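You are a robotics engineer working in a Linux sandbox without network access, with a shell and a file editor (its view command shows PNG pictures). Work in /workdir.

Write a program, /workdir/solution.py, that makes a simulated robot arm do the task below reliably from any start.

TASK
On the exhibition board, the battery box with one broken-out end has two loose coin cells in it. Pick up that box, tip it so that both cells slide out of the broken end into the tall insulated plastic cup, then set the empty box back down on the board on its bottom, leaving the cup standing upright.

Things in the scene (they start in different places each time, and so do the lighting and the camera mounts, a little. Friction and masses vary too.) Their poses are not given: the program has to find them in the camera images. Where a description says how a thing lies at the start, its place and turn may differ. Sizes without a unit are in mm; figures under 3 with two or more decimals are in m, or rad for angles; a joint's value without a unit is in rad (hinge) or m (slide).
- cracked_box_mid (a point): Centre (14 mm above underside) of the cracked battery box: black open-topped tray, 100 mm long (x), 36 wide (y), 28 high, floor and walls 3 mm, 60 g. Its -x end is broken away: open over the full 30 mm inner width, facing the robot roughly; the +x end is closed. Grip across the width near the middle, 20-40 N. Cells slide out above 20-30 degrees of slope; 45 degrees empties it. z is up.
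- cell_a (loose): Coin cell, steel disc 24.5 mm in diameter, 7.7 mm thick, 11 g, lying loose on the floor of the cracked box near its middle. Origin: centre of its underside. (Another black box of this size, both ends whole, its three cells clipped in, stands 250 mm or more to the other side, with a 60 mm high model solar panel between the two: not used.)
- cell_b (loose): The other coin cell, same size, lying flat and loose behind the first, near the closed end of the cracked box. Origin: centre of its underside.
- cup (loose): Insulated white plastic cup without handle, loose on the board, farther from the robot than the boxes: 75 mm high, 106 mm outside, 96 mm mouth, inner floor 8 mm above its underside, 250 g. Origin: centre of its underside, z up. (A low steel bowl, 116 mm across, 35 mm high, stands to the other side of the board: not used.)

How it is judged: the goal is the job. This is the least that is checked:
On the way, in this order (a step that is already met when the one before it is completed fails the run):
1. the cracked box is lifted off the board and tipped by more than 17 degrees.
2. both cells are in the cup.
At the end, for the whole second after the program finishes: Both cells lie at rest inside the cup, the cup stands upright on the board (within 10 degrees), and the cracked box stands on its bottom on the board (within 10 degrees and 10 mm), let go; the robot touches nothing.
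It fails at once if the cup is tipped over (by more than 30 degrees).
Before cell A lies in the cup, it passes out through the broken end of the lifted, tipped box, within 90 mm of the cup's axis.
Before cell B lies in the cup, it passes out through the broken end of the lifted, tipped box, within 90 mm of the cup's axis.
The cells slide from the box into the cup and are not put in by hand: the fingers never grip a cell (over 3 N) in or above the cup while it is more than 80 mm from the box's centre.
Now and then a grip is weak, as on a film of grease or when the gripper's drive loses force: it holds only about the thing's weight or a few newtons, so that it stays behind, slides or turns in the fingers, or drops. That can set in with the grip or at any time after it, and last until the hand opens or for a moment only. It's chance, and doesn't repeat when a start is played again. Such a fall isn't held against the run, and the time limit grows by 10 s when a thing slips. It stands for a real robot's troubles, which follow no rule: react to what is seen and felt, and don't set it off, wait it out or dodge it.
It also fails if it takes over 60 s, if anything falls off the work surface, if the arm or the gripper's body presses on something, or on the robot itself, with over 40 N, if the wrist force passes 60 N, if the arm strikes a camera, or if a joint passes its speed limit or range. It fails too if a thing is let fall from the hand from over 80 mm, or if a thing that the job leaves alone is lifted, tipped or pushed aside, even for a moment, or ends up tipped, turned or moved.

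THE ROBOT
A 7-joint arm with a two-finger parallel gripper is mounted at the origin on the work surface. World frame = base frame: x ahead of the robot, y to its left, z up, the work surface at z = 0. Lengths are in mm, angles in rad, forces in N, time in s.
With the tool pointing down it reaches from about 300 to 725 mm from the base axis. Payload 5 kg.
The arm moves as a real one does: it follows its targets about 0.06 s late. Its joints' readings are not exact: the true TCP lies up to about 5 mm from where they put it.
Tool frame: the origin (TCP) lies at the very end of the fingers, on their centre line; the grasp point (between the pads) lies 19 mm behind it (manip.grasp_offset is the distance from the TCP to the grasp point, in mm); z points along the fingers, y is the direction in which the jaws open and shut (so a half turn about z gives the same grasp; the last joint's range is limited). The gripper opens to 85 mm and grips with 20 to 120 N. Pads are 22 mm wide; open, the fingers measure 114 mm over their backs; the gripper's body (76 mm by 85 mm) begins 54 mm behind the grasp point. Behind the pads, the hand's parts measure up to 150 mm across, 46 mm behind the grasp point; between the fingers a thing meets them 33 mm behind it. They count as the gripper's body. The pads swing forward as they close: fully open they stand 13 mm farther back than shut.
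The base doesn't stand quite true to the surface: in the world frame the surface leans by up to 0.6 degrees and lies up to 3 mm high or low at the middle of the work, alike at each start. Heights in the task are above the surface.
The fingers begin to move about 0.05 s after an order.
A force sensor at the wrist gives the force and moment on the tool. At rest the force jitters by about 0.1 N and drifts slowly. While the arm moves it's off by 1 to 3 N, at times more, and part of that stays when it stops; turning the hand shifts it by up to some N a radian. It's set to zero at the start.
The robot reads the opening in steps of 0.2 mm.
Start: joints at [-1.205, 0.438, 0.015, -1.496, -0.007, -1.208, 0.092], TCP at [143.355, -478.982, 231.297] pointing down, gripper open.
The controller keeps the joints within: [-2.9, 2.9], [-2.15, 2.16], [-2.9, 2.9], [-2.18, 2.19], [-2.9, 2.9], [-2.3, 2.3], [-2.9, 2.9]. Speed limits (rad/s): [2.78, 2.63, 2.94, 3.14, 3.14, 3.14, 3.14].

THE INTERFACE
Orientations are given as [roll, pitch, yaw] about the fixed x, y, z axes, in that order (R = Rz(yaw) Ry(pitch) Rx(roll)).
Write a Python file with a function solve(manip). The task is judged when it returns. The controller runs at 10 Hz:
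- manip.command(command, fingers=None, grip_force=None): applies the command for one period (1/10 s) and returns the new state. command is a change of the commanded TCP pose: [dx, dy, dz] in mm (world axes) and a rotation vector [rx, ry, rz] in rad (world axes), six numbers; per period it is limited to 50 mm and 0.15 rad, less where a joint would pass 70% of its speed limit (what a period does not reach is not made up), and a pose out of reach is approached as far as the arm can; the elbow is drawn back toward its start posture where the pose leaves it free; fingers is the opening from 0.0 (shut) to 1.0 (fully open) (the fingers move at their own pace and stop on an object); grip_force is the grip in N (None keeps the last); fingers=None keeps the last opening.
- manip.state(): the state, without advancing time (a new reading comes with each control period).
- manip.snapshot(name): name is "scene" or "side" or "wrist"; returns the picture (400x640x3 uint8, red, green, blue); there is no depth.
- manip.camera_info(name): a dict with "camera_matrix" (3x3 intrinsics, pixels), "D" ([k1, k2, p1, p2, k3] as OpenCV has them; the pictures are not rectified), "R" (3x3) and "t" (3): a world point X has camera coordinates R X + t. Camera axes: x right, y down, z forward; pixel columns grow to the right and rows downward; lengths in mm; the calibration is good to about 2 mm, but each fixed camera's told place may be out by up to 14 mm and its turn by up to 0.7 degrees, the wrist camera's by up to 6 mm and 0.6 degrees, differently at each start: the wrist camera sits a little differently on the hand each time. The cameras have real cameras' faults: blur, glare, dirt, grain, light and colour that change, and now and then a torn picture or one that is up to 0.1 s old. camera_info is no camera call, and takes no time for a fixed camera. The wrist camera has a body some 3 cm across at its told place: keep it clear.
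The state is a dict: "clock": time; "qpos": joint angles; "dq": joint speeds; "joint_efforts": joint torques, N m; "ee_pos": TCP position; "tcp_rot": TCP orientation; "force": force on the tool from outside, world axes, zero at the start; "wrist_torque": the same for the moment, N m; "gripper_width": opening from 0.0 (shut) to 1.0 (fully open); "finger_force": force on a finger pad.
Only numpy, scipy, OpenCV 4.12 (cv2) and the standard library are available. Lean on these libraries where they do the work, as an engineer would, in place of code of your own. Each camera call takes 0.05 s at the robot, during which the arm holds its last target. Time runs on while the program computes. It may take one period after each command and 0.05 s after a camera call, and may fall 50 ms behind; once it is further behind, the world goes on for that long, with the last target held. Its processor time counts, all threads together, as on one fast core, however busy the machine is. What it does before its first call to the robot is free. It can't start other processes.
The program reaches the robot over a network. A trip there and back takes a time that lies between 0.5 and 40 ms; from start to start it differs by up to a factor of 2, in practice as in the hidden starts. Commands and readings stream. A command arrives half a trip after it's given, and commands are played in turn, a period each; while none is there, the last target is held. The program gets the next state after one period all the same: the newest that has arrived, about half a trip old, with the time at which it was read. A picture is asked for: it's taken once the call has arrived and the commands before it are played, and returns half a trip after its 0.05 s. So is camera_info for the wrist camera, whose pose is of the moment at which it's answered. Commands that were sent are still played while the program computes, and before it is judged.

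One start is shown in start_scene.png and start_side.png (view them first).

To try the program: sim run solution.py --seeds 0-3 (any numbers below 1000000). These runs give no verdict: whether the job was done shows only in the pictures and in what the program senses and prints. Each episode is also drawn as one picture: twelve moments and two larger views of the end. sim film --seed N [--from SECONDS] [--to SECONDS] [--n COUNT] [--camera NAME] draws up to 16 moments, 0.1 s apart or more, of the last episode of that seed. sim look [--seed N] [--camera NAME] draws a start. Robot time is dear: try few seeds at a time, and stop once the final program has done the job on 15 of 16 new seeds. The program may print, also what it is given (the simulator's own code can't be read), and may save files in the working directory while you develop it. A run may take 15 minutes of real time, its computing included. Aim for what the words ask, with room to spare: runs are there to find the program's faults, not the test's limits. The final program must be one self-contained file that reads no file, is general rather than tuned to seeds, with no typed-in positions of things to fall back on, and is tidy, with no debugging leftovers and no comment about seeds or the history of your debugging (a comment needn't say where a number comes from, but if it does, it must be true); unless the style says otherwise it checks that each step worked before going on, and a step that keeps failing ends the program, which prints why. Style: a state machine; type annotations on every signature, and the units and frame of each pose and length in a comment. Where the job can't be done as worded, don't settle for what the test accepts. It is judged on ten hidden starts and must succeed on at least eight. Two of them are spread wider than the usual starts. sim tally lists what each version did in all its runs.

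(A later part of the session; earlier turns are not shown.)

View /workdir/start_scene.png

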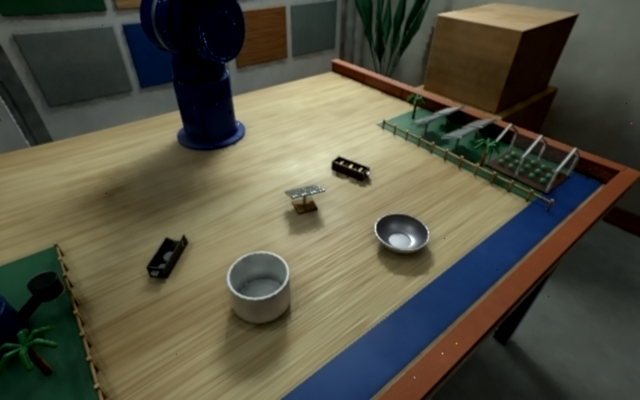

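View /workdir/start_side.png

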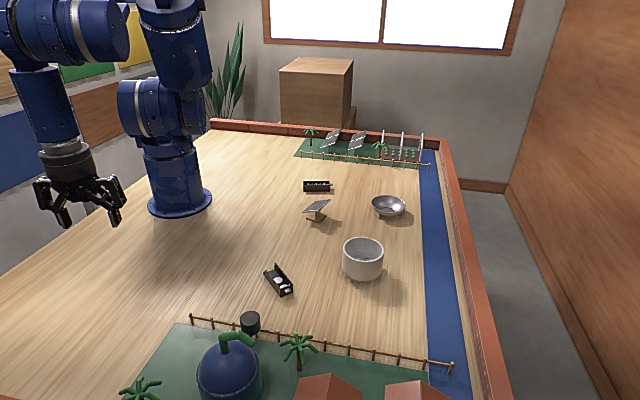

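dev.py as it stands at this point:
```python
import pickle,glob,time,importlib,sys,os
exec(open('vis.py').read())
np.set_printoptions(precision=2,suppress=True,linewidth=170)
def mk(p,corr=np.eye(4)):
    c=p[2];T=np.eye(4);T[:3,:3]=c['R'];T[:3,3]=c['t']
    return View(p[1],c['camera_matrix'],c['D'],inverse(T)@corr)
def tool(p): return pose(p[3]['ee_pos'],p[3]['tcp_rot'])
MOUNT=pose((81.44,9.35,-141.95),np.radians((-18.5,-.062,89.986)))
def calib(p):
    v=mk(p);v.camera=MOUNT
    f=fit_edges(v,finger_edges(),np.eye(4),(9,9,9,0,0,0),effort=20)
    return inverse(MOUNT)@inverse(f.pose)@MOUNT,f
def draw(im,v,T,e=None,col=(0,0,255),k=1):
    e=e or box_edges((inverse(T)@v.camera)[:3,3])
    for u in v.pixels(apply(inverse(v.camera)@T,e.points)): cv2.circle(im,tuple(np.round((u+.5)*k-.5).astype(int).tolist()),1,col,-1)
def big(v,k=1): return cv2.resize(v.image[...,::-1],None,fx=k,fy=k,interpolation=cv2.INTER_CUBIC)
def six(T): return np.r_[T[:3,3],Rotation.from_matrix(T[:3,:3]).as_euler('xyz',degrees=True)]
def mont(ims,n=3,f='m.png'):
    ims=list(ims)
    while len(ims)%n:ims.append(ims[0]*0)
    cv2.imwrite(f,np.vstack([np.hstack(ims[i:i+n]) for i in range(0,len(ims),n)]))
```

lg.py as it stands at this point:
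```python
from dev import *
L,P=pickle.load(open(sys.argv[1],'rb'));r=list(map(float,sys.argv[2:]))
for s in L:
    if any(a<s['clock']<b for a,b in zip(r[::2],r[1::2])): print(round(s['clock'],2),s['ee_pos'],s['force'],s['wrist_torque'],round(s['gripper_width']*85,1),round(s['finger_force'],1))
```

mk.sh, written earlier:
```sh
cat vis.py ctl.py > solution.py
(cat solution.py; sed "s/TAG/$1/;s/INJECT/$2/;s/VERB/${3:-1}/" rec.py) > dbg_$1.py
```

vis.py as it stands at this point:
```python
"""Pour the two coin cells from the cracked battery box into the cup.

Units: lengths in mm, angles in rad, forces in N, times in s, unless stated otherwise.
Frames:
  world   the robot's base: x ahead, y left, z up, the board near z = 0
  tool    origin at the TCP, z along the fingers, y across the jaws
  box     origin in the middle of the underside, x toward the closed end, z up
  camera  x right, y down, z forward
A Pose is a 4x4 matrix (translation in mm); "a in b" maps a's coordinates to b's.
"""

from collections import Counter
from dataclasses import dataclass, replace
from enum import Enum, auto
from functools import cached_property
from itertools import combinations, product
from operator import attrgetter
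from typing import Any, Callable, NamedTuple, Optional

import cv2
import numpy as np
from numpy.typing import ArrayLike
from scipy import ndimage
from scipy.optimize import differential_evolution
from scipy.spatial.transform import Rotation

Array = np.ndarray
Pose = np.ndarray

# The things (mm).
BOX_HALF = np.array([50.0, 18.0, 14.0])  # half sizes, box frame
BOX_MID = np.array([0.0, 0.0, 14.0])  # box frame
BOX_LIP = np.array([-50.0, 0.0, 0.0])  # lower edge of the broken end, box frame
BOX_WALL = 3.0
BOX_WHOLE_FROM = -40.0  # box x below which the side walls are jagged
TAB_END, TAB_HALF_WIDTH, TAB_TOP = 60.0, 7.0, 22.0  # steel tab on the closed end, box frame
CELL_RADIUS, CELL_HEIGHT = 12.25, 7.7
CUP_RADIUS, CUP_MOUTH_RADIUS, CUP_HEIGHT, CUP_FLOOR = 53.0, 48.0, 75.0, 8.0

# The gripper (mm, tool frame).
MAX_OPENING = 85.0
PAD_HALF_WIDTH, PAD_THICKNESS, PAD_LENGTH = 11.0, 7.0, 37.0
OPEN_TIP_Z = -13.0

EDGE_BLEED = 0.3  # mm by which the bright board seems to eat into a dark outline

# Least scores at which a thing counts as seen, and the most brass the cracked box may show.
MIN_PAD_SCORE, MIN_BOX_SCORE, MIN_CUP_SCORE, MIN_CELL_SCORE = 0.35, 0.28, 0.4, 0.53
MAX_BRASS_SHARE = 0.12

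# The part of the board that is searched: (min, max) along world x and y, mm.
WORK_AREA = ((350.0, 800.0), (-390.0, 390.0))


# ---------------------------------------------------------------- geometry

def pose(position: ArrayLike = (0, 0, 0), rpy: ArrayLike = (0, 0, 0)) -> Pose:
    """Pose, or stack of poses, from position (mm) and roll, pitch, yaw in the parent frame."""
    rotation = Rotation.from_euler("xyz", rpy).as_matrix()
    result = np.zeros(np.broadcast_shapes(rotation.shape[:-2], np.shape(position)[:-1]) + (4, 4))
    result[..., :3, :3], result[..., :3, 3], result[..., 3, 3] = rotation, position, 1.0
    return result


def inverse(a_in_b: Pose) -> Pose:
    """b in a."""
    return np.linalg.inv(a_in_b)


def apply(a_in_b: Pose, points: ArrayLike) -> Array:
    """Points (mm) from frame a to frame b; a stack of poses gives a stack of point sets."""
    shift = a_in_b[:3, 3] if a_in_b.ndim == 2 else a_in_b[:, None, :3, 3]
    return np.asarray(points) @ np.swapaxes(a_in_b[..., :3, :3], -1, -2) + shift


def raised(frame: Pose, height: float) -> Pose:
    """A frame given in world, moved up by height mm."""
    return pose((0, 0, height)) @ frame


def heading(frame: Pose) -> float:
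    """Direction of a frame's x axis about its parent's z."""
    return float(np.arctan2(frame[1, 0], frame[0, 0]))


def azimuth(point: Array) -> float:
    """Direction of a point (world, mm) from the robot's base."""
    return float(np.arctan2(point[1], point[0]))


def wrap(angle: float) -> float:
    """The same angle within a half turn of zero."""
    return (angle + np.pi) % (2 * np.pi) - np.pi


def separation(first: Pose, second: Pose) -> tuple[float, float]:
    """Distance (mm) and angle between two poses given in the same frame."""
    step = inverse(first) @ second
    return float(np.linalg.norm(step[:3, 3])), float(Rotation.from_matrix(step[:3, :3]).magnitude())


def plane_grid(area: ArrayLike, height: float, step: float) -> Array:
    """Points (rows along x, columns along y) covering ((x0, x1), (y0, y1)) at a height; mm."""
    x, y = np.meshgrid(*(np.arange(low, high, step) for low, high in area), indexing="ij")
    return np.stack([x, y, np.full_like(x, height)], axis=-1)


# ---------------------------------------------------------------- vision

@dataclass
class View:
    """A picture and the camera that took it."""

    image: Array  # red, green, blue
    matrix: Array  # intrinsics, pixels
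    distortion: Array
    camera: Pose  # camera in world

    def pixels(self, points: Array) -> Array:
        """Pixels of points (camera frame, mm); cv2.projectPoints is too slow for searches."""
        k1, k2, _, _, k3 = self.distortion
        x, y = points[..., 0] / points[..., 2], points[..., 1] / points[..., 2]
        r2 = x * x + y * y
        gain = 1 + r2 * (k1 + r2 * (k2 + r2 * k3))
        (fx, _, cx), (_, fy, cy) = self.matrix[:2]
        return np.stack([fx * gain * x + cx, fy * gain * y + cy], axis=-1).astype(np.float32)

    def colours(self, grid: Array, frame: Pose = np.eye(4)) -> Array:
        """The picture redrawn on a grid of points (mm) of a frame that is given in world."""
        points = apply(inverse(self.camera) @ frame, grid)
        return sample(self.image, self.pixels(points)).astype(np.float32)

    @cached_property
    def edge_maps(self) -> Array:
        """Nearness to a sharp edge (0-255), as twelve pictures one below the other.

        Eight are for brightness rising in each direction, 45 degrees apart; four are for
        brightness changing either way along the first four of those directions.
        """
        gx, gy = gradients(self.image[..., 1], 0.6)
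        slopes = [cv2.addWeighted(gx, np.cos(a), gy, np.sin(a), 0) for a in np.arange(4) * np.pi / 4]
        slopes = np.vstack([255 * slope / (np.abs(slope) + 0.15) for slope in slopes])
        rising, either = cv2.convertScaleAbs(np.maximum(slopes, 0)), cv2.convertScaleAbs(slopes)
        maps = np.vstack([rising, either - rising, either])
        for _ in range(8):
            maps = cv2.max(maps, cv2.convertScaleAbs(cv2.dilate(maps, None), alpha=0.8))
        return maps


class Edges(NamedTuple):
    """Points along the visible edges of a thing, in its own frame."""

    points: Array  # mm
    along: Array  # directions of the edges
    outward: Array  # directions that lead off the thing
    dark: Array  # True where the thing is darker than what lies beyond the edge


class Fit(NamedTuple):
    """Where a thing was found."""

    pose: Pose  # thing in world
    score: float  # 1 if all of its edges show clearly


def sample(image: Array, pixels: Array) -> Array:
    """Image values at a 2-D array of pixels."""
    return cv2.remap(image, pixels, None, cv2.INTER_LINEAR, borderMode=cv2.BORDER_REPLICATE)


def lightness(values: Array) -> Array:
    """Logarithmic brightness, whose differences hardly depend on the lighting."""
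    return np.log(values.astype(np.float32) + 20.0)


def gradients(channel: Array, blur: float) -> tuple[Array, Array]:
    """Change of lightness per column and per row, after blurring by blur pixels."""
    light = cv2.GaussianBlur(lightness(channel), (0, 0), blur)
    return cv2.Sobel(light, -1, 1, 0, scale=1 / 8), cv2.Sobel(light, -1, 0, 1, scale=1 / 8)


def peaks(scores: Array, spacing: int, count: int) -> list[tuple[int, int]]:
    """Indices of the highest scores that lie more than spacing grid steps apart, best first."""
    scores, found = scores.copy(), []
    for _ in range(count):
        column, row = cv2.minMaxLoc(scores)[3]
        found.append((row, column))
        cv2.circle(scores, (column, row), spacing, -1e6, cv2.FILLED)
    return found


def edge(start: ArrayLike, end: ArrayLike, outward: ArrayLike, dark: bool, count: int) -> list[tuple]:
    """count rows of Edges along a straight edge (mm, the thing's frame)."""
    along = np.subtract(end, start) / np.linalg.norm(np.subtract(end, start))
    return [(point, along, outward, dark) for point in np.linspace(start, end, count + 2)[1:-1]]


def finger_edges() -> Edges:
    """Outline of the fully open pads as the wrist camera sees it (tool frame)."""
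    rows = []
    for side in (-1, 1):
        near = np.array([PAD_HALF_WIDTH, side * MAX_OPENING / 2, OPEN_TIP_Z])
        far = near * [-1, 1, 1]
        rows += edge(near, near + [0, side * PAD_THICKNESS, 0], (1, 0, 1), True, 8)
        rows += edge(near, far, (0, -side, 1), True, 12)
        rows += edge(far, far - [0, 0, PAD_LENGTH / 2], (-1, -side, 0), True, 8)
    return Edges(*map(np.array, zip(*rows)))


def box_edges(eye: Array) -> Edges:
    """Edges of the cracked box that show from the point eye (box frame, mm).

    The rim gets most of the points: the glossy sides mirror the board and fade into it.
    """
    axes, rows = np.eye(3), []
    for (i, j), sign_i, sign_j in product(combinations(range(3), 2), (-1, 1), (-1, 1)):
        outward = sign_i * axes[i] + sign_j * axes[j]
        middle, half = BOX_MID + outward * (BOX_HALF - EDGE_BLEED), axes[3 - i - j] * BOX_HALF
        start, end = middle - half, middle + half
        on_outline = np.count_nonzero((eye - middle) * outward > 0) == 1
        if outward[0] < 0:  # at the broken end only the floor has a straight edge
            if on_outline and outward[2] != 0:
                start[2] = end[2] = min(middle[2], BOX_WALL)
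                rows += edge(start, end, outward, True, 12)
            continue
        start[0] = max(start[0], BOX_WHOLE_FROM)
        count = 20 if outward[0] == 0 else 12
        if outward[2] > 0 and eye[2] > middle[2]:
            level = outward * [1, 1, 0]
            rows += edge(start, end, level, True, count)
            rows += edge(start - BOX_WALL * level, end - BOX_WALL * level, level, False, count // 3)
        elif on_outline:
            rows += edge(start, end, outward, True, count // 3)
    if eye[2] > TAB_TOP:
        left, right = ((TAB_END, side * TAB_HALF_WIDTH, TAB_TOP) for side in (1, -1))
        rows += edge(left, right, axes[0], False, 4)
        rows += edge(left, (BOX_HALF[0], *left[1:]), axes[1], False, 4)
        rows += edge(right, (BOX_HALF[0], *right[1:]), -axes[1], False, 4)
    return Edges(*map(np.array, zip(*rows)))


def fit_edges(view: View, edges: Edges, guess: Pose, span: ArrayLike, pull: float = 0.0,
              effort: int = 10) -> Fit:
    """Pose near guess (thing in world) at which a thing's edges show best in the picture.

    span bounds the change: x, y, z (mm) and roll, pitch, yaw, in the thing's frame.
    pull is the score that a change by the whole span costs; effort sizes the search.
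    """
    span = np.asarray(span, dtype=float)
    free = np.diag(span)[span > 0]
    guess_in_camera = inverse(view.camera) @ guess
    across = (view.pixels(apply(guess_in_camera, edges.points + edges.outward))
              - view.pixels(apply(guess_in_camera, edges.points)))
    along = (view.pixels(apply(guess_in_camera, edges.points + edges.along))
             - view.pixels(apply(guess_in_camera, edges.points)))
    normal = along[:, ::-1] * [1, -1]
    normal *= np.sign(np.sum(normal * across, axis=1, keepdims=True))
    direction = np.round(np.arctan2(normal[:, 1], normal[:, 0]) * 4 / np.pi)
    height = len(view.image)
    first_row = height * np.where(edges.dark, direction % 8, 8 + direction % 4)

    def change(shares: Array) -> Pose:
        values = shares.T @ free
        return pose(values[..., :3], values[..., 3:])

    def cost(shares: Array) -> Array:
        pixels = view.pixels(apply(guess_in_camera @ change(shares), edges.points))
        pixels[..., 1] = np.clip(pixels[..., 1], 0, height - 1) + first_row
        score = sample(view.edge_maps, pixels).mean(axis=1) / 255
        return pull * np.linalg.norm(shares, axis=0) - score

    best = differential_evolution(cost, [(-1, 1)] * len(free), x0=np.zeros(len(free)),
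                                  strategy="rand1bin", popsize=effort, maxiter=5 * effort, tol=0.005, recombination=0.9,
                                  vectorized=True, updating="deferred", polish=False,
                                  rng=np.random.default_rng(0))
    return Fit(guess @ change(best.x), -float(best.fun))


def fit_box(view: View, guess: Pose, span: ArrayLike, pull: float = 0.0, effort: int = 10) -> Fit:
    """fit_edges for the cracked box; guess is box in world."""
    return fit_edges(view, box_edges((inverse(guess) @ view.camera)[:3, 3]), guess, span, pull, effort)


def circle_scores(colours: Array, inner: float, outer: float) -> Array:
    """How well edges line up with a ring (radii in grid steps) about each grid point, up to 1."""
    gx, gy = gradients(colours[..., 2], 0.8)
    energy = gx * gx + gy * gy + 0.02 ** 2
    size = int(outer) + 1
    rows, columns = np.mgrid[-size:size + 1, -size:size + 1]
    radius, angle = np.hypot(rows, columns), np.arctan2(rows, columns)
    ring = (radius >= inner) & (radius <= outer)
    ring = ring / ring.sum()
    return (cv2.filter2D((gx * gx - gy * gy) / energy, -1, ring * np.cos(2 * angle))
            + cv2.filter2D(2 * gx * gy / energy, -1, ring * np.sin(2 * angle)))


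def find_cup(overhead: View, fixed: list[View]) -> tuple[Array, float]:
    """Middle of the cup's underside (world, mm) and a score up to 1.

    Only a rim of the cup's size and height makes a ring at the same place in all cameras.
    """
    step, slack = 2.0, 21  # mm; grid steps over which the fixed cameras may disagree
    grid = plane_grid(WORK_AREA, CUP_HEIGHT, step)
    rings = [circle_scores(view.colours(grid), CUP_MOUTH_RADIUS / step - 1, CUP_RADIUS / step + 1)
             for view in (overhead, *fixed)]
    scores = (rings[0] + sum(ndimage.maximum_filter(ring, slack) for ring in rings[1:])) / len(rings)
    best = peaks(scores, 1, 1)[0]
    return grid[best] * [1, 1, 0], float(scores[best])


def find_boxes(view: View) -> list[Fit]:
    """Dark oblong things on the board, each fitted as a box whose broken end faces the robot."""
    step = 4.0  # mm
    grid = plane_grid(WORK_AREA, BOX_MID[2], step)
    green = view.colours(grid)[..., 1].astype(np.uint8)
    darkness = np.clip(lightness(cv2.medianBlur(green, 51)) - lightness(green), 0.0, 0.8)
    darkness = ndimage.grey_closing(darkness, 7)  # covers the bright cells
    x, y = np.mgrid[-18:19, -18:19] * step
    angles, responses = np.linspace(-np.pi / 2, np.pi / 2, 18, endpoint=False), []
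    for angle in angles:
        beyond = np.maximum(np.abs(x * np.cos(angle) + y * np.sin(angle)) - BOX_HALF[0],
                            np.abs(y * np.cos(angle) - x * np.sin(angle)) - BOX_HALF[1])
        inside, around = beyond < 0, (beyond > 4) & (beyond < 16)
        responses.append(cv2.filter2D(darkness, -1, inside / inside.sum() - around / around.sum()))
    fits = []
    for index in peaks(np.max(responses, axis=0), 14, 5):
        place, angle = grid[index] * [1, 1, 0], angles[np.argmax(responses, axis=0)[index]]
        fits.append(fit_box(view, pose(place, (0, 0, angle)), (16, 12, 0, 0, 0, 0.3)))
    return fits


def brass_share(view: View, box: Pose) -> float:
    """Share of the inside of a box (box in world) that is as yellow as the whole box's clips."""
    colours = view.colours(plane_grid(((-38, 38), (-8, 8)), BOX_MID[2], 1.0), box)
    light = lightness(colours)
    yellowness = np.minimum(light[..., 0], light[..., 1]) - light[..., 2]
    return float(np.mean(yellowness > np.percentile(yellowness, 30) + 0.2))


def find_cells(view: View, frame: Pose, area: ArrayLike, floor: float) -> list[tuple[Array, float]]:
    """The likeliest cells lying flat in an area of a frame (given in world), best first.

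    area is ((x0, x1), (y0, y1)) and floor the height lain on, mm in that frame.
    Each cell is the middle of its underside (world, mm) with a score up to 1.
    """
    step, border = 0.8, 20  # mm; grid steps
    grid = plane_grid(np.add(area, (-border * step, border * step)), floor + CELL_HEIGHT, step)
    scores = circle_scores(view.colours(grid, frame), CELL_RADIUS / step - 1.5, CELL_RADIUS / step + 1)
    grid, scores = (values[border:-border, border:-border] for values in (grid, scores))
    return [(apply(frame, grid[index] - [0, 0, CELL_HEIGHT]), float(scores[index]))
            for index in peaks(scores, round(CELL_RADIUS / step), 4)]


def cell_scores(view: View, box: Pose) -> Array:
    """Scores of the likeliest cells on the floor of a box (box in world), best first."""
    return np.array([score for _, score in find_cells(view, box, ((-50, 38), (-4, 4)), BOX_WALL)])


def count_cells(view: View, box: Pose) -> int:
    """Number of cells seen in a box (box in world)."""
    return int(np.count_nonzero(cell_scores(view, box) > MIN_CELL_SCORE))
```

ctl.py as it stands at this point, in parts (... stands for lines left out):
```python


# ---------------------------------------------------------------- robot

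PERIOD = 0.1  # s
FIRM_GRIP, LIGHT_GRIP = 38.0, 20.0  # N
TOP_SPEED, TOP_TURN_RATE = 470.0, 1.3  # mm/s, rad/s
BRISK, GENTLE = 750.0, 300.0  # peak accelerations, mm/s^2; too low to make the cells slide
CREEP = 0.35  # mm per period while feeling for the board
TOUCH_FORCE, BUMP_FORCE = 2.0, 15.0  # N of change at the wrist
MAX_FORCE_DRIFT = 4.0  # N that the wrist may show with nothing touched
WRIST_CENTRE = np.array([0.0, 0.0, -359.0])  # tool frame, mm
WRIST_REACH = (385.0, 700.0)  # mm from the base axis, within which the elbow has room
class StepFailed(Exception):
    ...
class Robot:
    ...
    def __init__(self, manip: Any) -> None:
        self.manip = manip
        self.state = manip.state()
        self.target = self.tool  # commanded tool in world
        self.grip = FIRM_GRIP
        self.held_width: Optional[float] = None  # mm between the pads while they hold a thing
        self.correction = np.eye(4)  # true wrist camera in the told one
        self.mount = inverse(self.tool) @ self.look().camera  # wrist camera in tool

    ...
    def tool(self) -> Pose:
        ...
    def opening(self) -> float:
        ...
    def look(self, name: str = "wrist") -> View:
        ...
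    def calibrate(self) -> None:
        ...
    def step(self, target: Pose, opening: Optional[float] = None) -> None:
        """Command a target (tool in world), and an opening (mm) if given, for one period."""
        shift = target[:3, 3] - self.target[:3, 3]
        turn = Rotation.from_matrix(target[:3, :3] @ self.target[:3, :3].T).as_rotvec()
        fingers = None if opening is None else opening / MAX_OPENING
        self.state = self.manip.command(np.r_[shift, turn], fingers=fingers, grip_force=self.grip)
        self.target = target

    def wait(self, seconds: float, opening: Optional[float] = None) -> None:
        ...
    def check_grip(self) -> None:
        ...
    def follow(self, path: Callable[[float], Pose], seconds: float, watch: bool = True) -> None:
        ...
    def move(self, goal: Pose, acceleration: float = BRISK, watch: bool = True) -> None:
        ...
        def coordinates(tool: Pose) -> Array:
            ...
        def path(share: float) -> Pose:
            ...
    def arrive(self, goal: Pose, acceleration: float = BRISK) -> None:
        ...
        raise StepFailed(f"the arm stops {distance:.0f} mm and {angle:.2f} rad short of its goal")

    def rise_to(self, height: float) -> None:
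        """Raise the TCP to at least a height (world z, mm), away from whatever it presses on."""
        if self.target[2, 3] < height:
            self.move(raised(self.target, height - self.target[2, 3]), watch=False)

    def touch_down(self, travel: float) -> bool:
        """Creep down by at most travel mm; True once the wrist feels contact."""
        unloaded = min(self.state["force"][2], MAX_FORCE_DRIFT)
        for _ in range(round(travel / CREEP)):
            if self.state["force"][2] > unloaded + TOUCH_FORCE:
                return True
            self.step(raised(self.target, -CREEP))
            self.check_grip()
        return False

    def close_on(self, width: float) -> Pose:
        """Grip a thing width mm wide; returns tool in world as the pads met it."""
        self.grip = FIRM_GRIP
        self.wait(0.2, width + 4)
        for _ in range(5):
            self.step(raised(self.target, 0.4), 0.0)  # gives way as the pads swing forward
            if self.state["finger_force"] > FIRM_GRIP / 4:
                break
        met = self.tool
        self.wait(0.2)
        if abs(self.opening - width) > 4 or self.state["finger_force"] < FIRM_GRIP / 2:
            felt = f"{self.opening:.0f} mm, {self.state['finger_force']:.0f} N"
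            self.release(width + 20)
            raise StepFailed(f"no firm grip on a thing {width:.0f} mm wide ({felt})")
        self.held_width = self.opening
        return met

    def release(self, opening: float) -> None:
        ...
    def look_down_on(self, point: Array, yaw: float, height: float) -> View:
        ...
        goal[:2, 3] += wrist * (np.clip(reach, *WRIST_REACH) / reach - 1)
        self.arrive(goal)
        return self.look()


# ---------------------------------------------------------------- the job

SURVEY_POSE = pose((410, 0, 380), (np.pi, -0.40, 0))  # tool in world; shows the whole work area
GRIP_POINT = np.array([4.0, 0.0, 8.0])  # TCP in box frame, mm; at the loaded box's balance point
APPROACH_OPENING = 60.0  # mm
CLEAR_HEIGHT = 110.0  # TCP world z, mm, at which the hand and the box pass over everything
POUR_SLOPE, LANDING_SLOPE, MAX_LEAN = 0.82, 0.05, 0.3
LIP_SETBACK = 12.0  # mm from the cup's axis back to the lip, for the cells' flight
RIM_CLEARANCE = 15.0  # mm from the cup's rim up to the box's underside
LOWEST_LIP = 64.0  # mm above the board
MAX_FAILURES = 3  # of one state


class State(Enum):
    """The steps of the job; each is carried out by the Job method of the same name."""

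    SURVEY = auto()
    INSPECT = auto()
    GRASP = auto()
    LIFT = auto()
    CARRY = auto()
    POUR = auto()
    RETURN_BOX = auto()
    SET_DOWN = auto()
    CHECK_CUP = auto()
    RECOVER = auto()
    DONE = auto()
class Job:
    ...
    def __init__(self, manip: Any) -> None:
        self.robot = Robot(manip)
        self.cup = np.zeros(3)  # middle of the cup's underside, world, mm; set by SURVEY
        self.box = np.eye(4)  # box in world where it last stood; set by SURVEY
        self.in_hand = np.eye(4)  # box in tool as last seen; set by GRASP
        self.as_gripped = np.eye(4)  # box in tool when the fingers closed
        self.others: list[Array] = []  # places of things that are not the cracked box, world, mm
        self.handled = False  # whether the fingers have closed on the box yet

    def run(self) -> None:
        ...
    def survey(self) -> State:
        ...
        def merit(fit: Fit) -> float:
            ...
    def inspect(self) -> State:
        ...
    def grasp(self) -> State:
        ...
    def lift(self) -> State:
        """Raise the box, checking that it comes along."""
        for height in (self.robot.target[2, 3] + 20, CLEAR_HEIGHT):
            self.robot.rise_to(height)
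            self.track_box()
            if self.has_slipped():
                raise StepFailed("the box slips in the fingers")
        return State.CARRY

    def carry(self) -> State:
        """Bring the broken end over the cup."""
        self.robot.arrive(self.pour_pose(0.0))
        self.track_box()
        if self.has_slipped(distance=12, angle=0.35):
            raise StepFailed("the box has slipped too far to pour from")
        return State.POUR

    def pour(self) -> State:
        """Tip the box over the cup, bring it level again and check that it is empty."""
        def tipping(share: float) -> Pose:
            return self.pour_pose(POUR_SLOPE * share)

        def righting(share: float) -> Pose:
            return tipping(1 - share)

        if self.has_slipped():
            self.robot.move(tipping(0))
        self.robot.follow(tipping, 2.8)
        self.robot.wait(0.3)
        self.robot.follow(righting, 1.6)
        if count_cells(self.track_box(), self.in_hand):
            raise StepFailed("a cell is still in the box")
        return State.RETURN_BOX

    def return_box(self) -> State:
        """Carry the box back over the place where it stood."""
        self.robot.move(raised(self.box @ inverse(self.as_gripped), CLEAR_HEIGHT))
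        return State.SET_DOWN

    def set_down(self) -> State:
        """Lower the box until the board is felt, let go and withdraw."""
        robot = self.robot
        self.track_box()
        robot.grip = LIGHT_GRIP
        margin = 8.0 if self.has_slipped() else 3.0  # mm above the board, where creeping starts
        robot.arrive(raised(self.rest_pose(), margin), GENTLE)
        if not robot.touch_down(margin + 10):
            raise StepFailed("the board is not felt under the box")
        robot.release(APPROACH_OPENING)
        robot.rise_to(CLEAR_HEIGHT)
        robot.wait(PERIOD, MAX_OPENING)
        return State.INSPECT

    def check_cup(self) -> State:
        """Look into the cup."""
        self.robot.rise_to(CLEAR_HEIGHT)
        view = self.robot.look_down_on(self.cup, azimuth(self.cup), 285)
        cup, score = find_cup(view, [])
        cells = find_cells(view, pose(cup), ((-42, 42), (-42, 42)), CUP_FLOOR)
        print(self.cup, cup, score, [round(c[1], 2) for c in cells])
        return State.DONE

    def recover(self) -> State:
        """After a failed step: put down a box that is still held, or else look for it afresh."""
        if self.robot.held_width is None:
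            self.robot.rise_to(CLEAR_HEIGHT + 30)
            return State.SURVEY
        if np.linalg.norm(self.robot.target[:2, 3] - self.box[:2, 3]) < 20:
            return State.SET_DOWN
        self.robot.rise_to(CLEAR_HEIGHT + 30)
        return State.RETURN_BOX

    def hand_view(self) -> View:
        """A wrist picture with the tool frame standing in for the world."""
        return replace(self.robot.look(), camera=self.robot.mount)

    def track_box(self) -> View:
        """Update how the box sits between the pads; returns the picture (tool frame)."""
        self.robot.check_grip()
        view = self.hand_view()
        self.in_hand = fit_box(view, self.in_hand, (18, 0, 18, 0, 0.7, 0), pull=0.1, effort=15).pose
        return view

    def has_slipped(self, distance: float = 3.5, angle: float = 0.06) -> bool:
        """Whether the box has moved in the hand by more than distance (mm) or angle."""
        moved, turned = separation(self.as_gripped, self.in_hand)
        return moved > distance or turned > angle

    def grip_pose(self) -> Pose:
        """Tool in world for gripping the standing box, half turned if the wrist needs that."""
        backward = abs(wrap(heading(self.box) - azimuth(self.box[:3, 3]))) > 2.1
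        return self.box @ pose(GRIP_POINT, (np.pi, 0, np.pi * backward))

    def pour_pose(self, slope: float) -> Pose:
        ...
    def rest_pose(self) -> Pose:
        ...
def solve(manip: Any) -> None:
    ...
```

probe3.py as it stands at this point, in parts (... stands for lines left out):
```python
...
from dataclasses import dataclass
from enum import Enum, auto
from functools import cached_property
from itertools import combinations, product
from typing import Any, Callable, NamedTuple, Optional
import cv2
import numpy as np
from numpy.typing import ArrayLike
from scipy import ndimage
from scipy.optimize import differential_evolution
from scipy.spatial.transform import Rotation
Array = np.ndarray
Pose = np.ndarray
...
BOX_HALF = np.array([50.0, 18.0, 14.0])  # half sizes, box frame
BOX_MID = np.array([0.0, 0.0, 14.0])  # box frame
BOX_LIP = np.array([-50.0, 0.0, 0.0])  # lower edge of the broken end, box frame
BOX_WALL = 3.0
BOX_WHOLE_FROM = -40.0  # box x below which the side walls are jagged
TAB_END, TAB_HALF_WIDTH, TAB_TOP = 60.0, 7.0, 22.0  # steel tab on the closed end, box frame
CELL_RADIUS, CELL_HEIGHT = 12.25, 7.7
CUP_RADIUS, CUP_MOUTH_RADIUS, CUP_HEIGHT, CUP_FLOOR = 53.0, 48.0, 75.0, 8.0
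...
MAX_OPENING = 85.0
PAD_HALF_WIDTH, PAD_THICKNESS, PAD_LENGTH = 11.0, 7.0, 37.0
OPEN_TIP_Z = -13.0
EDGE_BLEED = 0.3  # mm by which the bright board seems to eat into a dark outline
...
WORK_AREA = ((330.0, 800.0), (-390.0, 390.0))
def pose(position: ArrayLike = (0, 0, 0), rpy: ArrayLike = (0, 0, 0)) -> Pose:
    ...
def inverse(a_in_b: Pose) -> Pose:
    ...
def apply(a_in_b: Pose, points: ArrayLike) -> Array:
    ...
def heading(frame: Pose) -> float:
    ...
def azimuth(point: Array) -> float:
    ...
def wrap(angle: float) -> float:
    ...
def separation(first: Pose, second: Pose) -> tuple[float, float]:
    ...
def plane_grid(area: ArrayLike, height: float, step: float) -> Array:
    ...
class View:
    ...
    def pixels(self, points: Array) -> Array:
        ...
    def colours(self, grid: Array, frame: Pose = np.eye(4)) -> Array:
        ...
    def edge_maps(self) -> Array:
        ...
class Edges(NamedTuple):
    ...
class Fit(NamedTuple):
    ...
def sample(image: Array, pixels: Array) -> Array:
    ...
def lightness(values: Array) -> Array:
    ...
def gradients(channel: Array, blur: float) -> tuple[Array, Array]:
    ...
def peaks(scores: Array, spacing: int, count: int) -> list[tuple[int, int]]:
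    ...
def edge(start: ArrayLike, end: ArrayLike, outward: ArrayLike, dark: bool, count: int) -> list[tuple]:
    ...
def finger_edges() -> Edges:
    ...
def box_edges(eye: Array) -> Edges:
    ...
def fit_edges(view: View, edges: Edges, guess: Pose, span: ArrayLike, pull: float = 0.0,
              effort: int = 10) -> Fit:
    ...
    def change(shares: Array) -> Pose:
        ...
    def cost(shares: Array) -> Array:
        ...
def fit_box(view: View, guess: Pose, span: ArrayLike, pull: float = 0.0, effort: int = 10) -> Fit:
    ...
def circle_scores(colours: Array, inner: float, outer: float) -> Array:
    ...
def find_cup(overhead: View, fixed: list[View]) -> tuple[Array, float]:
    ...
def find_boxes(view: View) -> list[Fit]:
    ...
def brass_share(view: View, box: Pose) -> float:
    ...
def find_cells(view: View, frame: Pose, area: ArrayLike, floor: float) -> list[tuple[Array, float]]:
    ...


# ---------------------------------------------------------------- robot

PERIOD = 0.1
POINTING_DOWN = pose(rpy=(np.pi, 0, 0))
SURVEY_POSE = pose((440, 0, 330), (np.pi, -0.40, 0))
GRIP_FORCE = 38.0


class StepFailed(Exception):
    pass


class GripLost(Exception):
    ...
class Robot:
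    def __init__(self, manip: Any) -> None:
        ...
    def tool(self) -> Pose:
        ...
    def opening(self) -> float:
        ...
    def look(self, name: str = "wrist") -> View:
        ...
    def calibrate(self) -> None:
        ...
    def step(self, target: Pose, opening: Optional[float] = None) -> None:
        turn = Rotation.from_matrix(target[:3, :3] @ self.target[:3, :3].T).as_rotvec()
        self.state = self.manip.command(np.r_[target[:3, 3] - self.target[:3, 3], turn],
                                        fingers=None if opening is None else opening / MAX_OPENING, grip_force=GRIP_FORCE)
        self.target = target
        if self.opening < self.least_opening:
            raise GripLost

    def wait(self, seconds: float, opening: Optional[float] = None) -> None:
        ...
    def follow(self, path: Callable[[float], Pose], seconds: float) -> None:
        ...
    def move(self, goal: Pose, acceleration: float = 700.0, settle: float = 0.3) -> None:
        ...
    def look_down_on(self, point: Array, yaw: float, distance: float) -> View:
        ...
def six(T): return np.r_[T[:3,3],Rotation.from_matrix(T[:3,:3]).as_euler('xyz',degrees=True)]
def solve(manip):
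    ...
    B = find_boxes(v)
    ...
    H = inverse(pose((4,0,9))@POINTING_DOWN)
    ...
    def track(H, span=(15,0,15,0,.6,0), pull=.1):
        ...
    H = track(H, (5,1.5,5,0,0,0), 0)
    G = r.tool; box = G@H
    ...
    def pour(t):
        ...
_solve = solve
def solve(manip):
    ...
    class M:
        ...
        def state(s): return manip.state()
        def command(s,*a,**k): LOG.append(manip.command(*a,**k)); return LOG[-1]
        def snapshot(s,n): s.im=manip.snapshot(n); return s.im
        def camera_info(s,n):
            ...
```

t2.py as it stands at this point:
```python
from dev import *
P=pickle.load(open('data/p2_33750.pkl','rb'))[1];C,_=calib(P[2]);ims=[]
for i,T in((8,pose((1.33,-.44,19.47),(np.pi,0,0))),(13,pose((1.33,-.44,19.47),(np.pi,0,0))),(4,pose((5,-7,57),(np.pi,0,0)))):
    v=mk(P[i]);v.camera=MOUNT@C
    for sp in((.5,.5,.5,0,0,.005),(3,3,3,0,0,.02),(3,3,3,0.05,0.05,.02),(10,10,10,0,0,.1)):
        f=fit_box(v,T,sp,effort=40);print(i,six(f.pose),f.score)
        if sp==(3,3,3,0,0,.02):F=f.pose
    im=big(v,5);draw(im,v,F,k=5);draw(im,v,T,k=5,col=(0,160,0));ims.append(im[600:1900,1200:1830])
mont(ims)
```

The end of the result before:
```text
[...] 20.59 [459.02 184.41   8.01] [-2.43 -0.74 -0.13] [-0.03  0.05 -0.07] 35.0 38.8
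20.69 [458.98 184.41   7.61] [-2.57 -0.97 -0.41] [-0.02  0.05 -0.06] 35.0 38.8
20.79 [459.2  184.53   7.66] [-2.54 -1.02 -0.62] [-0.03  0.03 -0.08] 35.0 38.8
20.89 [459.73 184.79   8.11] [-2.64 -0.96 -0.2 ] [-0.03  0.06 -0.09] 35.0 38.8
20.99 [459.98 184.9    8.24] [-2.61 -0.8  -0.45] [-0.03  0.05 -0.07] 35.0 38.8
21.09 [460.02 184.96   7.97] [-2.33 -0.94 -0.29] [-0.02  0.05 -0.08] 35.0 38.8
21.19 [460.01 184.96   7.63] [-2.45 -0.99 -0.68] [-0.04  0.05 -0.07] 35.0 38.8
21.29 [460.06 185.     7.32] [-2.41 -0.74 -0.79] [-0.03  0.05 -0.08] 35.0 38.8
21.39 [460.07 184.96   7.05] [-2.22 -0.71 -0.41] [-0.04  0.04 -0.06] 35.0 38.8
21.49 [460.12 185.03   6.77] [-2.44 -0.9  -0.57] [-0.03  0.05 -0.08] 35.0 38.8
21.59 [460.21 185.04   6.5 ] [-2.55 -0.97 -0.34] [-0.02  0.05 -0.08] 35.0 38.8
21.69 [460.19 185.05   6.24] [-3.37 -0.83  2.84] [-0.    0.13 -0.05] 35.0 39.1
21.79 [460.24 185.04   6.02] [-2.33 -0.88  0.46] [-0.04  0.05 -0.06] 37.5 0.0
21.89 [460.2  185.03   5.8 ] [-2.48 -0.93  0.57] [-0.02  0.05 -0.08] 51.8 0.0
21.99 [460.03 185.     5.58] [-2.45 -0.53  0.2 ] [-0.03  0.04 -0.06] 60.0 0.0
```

```bash
cd /workdir; cat > t6.py <<'E'
from dev import *
ims=[]
def at(f,ts):
    P=[p for p in pickle.load(open(glob.glob('data/'+f+'*')[0],'rb'))[1] if p[0]=='wrist']
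    for t in ts:
        p=min(P,key=lambda p:abs(p[3]['clock']-t));ims.append(cv2.putText(p[1][...,::-1].copy(),f"{f} t={p[3]['clock']:.1f}",(5,20),0,.7,(0,0,255),2))
for a in sys.argv[1:]:
    f,t=a.split(':');at(f,map(float,t.split(',')))
mont(ims)
E
python3 t6.py i2:16.7,19,24 i3:8.1,8.7,9.6,34.4 p4_34986:40 p4_34585:40;  python3 lg.py data/i3*.pkl 7.8 10
```

View /workdir/m.png

```text
7.82 [442.33  72.71   3.57] [ 0.15 -0.65 -0.12] [ 0.   -0.    0.02] 43.2 0.0
7.92 [442.58  72.73   3.56] [-0.02 -1.11  0.05] [0.01 0.01 0.03] 37.6 0.0
8.02 [443.24  72.89   4.03] [-0.07 -1.1  -1.27] [ 0.01 -0.    0.03] 35.0 38.1
8.12 [443.81  73.11   4.48] [-0.23 -0.14 -0.77] [-0.01  0.01  0.02] 35.0 38.1
8.22 [443.71  73.1    4.83] [-0.91 -0.52 -0.79] [0.02 0.01 0.03] 35.0 38.1
8.42 [442.11  72.48   4.38] [-0.33 -0.46 -0.74] [0.01 0.   0.03] 35.0 38.1
8.52 [439.81  72.32   4.94] [ 0.53 -0.86 -1.77] [0.02 0.01 0.01] 35.0 38.1
8.62 [438.33  71.66  10.64] [-0.97 -0.47 -0.37] [-0.    0.02  0.02] 35.0 38.1
8.72 [441.17  72.19  20.8 ] [-0.7  -0.27 -0.46] [-0.    0.01  0.02] 35.0 38.1
8.92 [443.68  72.87  26.55] [-0.46 -0.7  -1.58] [-0.02  0.    0.02] 35.0 38.1
9.02 [441.7   72.98  26.67] [-0.14 -0.04 -1.12] [0.04 0.   0.02] 35.0 38.1
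9.12 [439.53  71.91  30.35] [ 0.44 -0.75 -1.84] [0.   0.02 0.02] 35.0 38.1
9.22 [439.48  71.67  42.43] [-0.15 -0.58 -2.36] [0.01 0.02 0.01] 35.0 38.1
9.32 [440.72  72.05  60.32] [-0.29 -1.48 -3.35] [-0.   -0.01  0.01] 35.7 6.2
9.42 [441.88  72.41  79.32] [-0.76 -1.68 -0.37] [0.01 0.02 0.03] 34.8 44.2
9.52 [442.87  72.66  95.79] [-0.84 -0.75  0.22] [0.01 0.   0.02] 34.8 44.2
9.62 [443.56  72.83 106.98] [-0.63 -0.36 -0.01] [0.01 0.   0.02] 34.8 44.2
9.72 [443.4   72.83 111.4 ] [ 0.26 -0.54 -0.15] [0.03 0.01 0.03] 34.8 44.2
```

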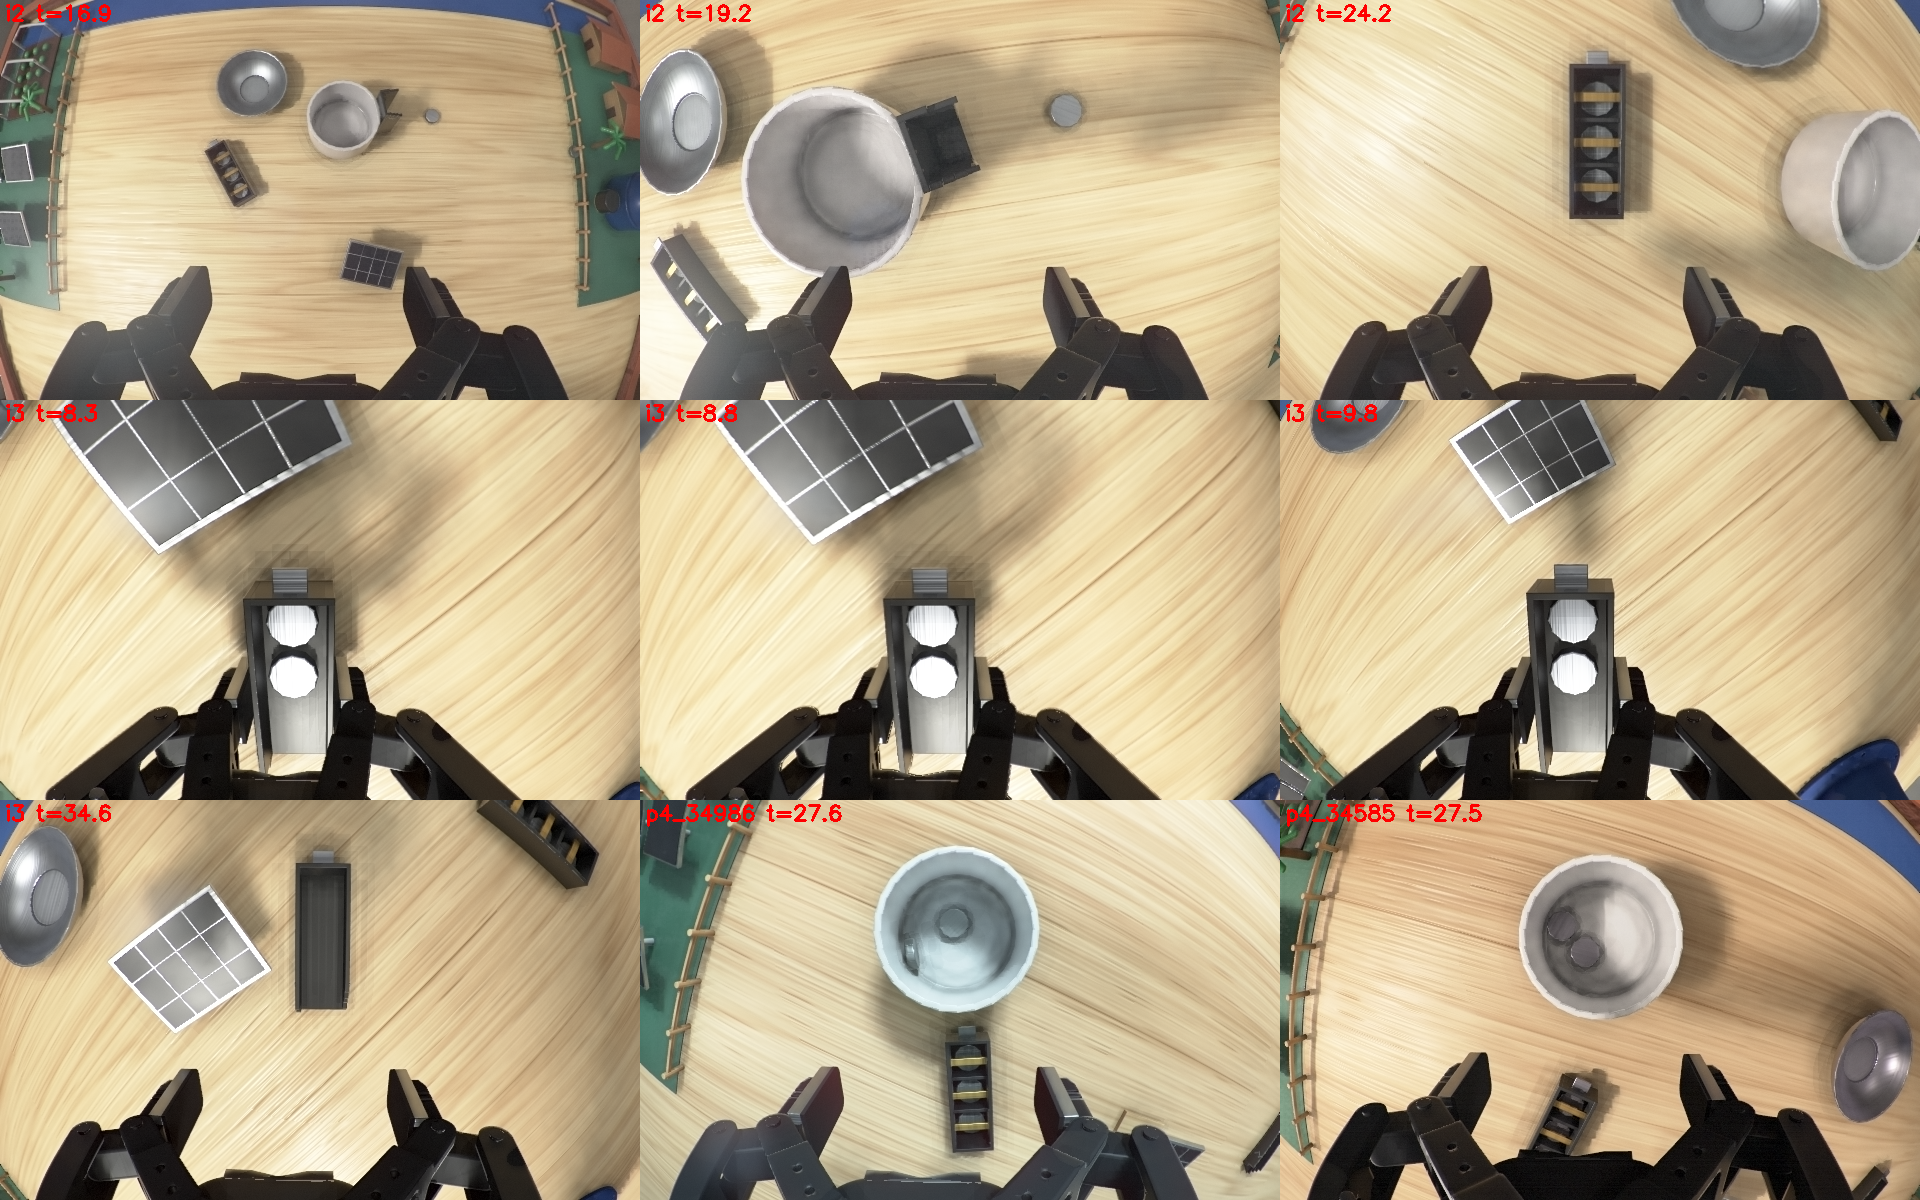

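```bash
cd /workdir; python3 - <<'E'
s=open('vis.py').read()
def rep(a,b):
    global s
    assert a in s,a
    s=s.replace(a,b)
def sec(a,b,new):
    global s
    i=s.index(a);j=s.index(b,i);s=s[:i]+new+s[j:]
sec("    best = differential_evolution","    return Fit(",'''    best = differential_evolution(
        cost, [(-1, 1)] * len(free), x0=np.zeros(len(free)), strategy="rand1bin", popsize=effort,
        maxiter=5 * effort, tol=0.005, recombination=0.9, vectorized=True, updating="deferred",
        polish=False, seed=0)
''')
rep("seed=0)","rng=0)")
rep("combinations, product","combinations, cycle, product")
rep("14, 5):","14, 6):")
open('vis.py','w').write(s)

s=open('ctl.py').read()
rep("FIRM_GRIP, LIGHT_GRIP = 38.0, 20.0","GRIP_FORCE = 38.0")
rep("        self.grip = FIRM_GRIP\n","");rep("        robot.grip = LIGHT_GRIP\n","")
rep("self.grip)","GRIP_FORCE)");rep("FIRM_GRIP","GRIP_FORCE")
sec("    def touch_down","    def close_on",'''    def touch_down(self, lowest: float) -> None:
        """Creep down until the wrist feels contact or the TCP is at lowest (world z, mm)."""
        unloaded = min(self.state["force"][2], MAX_FORCE_DRIFT)
        while self.state["force"][2] < unloaded + TOUCH_FORCE and self.tool[2, 3] > lowest:
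            if self.target[2, 3] < lowest - 6:
                raise StepFailed("the arm does not follow downward")
            self.step(raised(self.target, -CREEP))
            self.check_grip()

''')
sec("SURVEY_POSE =","GRIP_POINT",'''# Tool in world, mm. Each shows the whole work area; a repeated survey takes the next one.
SURVEY_POSES = [pose((385, y, 420), (np.pi, -0.40, 0)) for y in (0, 45, -45)]
''')
rep("MAX_FAILURES = 3","SLIP_ROOM = 35.0  # mm of extra height for a box that has slipped in the hand\nCELLS = 2\nMAX_FAILURES = 3")
sec("        self.others: list","    def grasp",'''        self.last_heading = 0.0  # of the box in world; tells its ends apart
        self.others: list[Array] = []  # the other dark things on the board, world, mm
        self.rejected: list[Array] = []  # things that a close look ruled out, world, mm
        self.survey_poses = cycle(SURVEY_POSES)
        self.handled = False  # whether the fingers have closed on the box yet
        self.loaded = 0  # cells seen in the box just before it is tipped
        self.poured = 0  # cells that have left the box over the cup

    def run(self) -> None:
        """Go through the states until the job is done or one of them keeps failing."""
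        state, failures, giving_up = State.SURVEY, Counter(), False
        while state is not State.DONE and not (giving_up and self.robot.held_width is None):
            try:
                state = getattr(self, state.name.lower())()
            except StepFailed as reason:
                print(f"{self.robot.state['clock']:.1f} s, {state.name}: {reason}")
                if giving_up:
                    return
                failures[state] += 1
                giving_up = failures[state] >= MAX_FAILURES  # a held box is still put down
                if giving_up:
                    print(f"Giving up: {state.name} failed {MAX_FAILURES} times.")
                state = State.RECOVER

    def survey(self) -> State:
        """Find the cup and the cracked box from high above the board."""
        def merit(fit: Fit) -> float:
            cells = cell_scores(view, fit.pose)
            ruled_out = self.rejected + (self.others if self.handled else [])
            return (fit.score + cells[CELLS - 1] - cells[CELLS] - brass_share(view, fit.pose)
                    - 0.4 * count_near(fit.pose[:3, 3], ruled_out, 25))

        self.robot.wait(PERIOD, MAX_OPENING)
        self.robot.arrive(next(self.survey_poses))
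        self.robot.calibrate()
        view = self.robot.look()
        self.cup, score = find_cup(view, [self.robot.look("scene"), self.robot.look("side")])
        if score < MIN_CUP_SCORE:
            raise StepFailed("no upright cup is seen")
        fits = find_boxes(view)
        self.box = max(fits, key=merit).pose
        if np.cos(heading(self.box) - self.last_heading) < 0:
            self.box = self.box @ pose(rpy=(0, 0, np.pi))
        if not self.handled:
            places = [fit.pose[:3, 3] for fit in fits]
            self.others = [place for place in places if not count_near(place, [self.box[:3, 3]], 60)]
        return State.INSPECT

    def inspect(self) -> State:
        """Measure the standing box from close above and count the cells in it."""
        guess = pose(self.box[:3, 3] * [1, 1, 0], (0, 0, heading(self.box)))  # box in world
        view = self.robot.look_down_on(guess[:3, 3], heading(self.grip_pose()), 245)
        self.box, score = fit_box(view, guess, (15, 15, 9, 0, 0, 0.15), effort=20)
        cells = count_cells(view, self.box)
        least_cells = 0 if self.handled else 1
        if (score < MIN_BOX_SCORE or brass_share(view, self.box) > MAX_BRASS_SHARE
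                or not least_cells <= cells <= CELLS):
            self.rejected.append(guess[:3, 3])
            raise StepFailed("the cracked box is not seen standing here")
        return State.GRASP if cells else State.CHECK_CUP

''')
rep("[2, 3] + 20, CLEAR","[2, 3] + 15, CLEAR")
rep('''        self.track_box()
        if self.has_slipped(distance''','''        self.loaded = count_cells(self.track_box(), self.in_hand)
        if self.has_slipped(distance''')
rep("self.pour_pose(0.0))","self.pour_pose(0.0) @ inverse(self.in_hand))")
sec("        def tipping(","    def hand_view",'''        def tipping(share: float) -> Pose:
            return self.pour_pose(POUR_SLOPE * share) @ hold

        def righting(share: float) -> Pose:
            return raised(tipping(1 - share), room)

        robot, hold = self.robot, inverse(self.in_hand)  # tool in box
        if self.has_slipped():
            robot.move(tipping(0))
        robot.follow(tipping, 2.8)
        robot.wait(0.2)
        self.track_box()
        room = SLIP_ROOM * self.has_slipped()
        robot.rise_to(robot.target[2, 3] + room)
        robot.follow(righting, 1.6)
        left = count_cells(self.track_box(), self.in_hand)
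        self.poured += max(0, self.loaded - left)
        if left:
            raise StepFailed("a cell is still in the box")
        return State.RETURN_BOX

    def return_box(self) -> State:
        """Carry the box back over the place where it stood."""
        goal = self.box @ inverse(self.as_gripped)  # tool in world
        goal[2, 3] = CLEAR_HEIGHT
        if self.has_slipped():
            goal[2, 3] += SLIP_ROOM
            self.robot.rise_to(goal[2, 3])
        self.robot.move(goal)
        return State.SET_DOWN

    def set_down(self) -> State:
        """Lower the box onto the board, let go and withdraw; INSPECT checks how it stands."""
        robot = self.robot
        self.track_box()
        rest = self.rest_pose()
        margin = 8.0 if self.has_slipped() else 3.0  # mm above the board, where creeping starts
        robot.arrive(raised(rest, margin), GENTLE)
        # A weak grip gives way unfelt, but the box is down once the hand is below where it took it.
        taken_at = (self.box @ inverse(self.as_gripped))[2, 3]  # TCP world z, mm
        robot.touch_down(max(taken_at - 2, rest[2, 3] - 10))
        robot.release(APPROACH_OPENING)
        robot.rise_to(CLEAR_HEIGHT)
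        robot.wait(PERIOD, MAX_OPENING)
        return State.INSPECT

    def check_cup(self) -> State:
        """Look into the cup and around it, and say how the job ended."""
        view = self.robot.look_down_on(self.cup, azimuth(self.cup), 285)
        cup, score = find_cup(view, [self.robot.look("scene"), self.robot.look("side")])
        if score < MIN_CUP_SCORE:
            raise StepFailed("no upright cup is seen")
        inside = find_cells(view, pose(cup), ((-42, 42), (-42, 42)), CUP_FLOOR)
        flat = sum(score > MIN_CELL_IN_CUP_SCORE for _, score in inside[:CELLS])
        known = [cup, self.box[:3, 3], *self.others]
        spilt = any(score > MIN_SPILT_CELL_SCORE and not count_near(place, known, 60)
                    for place, score in find_cells(view, pose(cup), ((-130, 130), (-200, 200)), 0))
        if flat < CELLS and (spilt or self.poured < CELLS):
            print("Giving up: the box is empty, but a cell seems to have missed the cup.")
        else:
            print(f"Done: {self.poured} cells poured, {flat} of them seen lying flat in the cup.")
        return State.DONE

    def recover(self) -> State:
        """After a failed step: put down a box that is still held, or else look for it afresh."""
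        held = self.robot.held_width is not None
        if held and count_near(self.robot.target[:3, 3], [self.box[:3, 3]], 20):
            return State.SET_DOWN
        self.robot.rise_to(CLEAR_HEIGHT + SLIP_ROOM)
        return State.RETURN_BOX if held else State.SURVEY

''')
sec("        self.in_hand = fit_box(view, self.in_hand, (18","        return view",'''        before = self.in_hand
        self.in_hand = fit_box(view, before, (18, 0, 22, 0, 0.7, 0), pull=0.1, effort=20).pose
        if separation(before, self.in_hand)[0] > 2:
            self.in_hand = fit_box(view, self.in_hand, (12, 0, 15, 0, 0.5, 0), effort=30).pose
''')
open('ctl.py','w').write(s)
s=open('vis.py').read()
rep("from operator import attrgetter\n","")
rep("MIN_PAD_SCORE, MIN_BOX_SCORE, MIN_CUP_SCORE, MIN_CELL_SCORE = 0.35, 0.28, 0.4, 0.53","MIN_PAD_SCORE, MIN_BOX_SCORE, MIN_CUP_SCORE = 0.3, 0.25, 0.35\nMIN_CELL_SCORE, MIN_CELL_IN_CUP_SCORE, MIN_SPILT_CELL_SCORE = 0.53, 0.42, 0.62")
rep("def plane_grid",'''def count_near(point: Array, places: list[Array], radius: float) -> int:
    """Number of places within radius of a point, seen from above (world, mm)."""
    return sum(int(np.linalg.norm(place[:2] - point[:2]) < radius) for place in places)


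def plane_grid''')
open('vis.py','w').write(s)
E
sh mk.sh p5 None 0
cat > t7.py <<'E'
from dev import *
rng=np.random.default_rng(0)
for f in sorted(glob.glob('data/p[34]*')+glob.glob('data/i1*'))+['data/p2_33750.pkl']:
    L,P=pickle.load(open(f,'rb'));W=[p for p in P if p[0]=='wrist']
    Hs=[p for p in W if abs(p[3]['gripper_width']*85-35)<1]
    if not Hs: continue
    C,_=calib([p for p in W if p[3]['clock']>2][0]);out=[];cc=[]
    H=None
    for p in Hs:
        v=replace(mk(p),camera=MOUNT@C)
        if H is None:H=fit_box(v,pose((0,0,16) if 'p2' in f else (-4,0,8),(np.pi,0,0)),(4,1.5,4,0,0,0)).pose
        e=[]
        for k in range(4):
            b=H@pose((rng.uniform(-8,8),0,rng.uniform(-16,16)),(0,rng.uniform(-.4,.4),0)) if k else H
            h=fit_box(v,b,(18,0,22,0,.7,0),.1,20).pose
            if separation(b,h)[0]>2:h=fit_box(v,h,(12,0,15,0,.5,0),effort=30).pose
            e.append(separation(H,h)[0])
        out.append(e);cc.append(count_cells(v,H))
    out=np.array(out);print(f,'still',out[:,0].max().round(1),'moved',np.sort(out[:,1:].ravel())[-4:],cc)
    v=mk(W[-1],C);cup,_=find_cup(v,[]);print('    ',[(round(np.linalg.norm((c[0]-cup)[:2])),round(c[1],2)) for c in find_cells(v,pose(cup),((-130,130),(-200,200)),0)])
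P=[p for p in pickle.load(open(glob.glob('data/i2*')[0],'rb'))[1] if p[0]=='wrist'];C,_=calib(P[1])
g=lambda t:mk(min(P,key=lambda p:abs(p[3]['clock']-t)),C)
v=g(24.2);b=fit_box(v,pose((514,136,0),(0,0,.53)),(15,15,9,0,0,.15),effort=20);print('decoy',b.score,cell_scores(v,b.pose),brass_share(v,b.pose))
v=g(19.2);cup,_=find_cup(v,[]);print([(round(np.linalg.norm((c[0]-cup)[:2])),round(c[1],2)) for c in find_cells(v,pose(cup),((-130,130),(-220,200)),0)])
E
python3 t7.py
```

```text
unused ['solve'] long []
data/i1_31431.pkl still 2.9 moved [2.71 2.75 2.78 2.8 ] [2, 2, 2, 2, 2, 2, 2, 0, 0]
     [(29, 0.78), (20, 0.77), (192, 0.48), (173, 0.32)]
data/p3_33057.pkl still 1.3 moved [ 1.94  8.62 10.1  10.62] [2, 2, 2, 0, 0, 0]
     [(30, 0.61), (160, 0.54), (25, 0.39), (172, 0.38)]
data/p3_33215.pkl still 0.6 moved [0.99 1.04 1.06 1.08] [2, 2, 2, 0, 0, 0]
     [(26, 0.63), (194, 0.47), (213, 0.41), (138, 0.4)]
data/p3_33340.pkl still 1.7 moved [ 2.07  2.08  2.32 14.63] [2, 2, 2, 0, 0, 0]
     [(31, 0.66), (39, 0.61), (192, 0.42), (230, 0.41)]
data/p3_35601.pkl still 0.5 moved [0.57 0.57 0.72 0.87] [2, 2, 2, 0, 0, 0]
     [(22, 0.64), (21, 0.64), (122, 0.38), (145, 0.36)]
data/p4_34585.pkl still 1.1 moved [ 5.24 10.28 16.24 21.7 ] [2, 2, 2, 3, 0, 0]
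     [(16, 0.52), (34, 0.41), (156, 0.38), (124, 0.38)]
data/p4_34986.pkl still 1.3 moved [1.9  1.94 1.97 2.01] [2, 2, 2, 2, 0, 0]
     [(10, 0.64), (102, 0.51), (132, 0.47), (78, 0.39)]
data/p4_35136.pkl still 1.1 moved [1.32 1.39 1.68 1.71] [2, 2, 2, 2, 0, 0]
     [(33, 0.64), (14, 0.61), (149, 0.48), (130, 0.47)]
data/p2_33750.pkl still 1.2 moved [17.98 18.07 18.77 18.9 ] [2, 2, 2, 2, 2, 0, 0, 0, 0, 0]
     [(33, 0.62), (32, 0.4), (191, 0.34), (144, 0.33)]
decoy 0.46176470588235297 [0.6  0.58 0.57 0.3 ] 0.24753289473684212
[(148, 0.59), (206, 0.46), (207, 0.38), (100, 0.38)]
```

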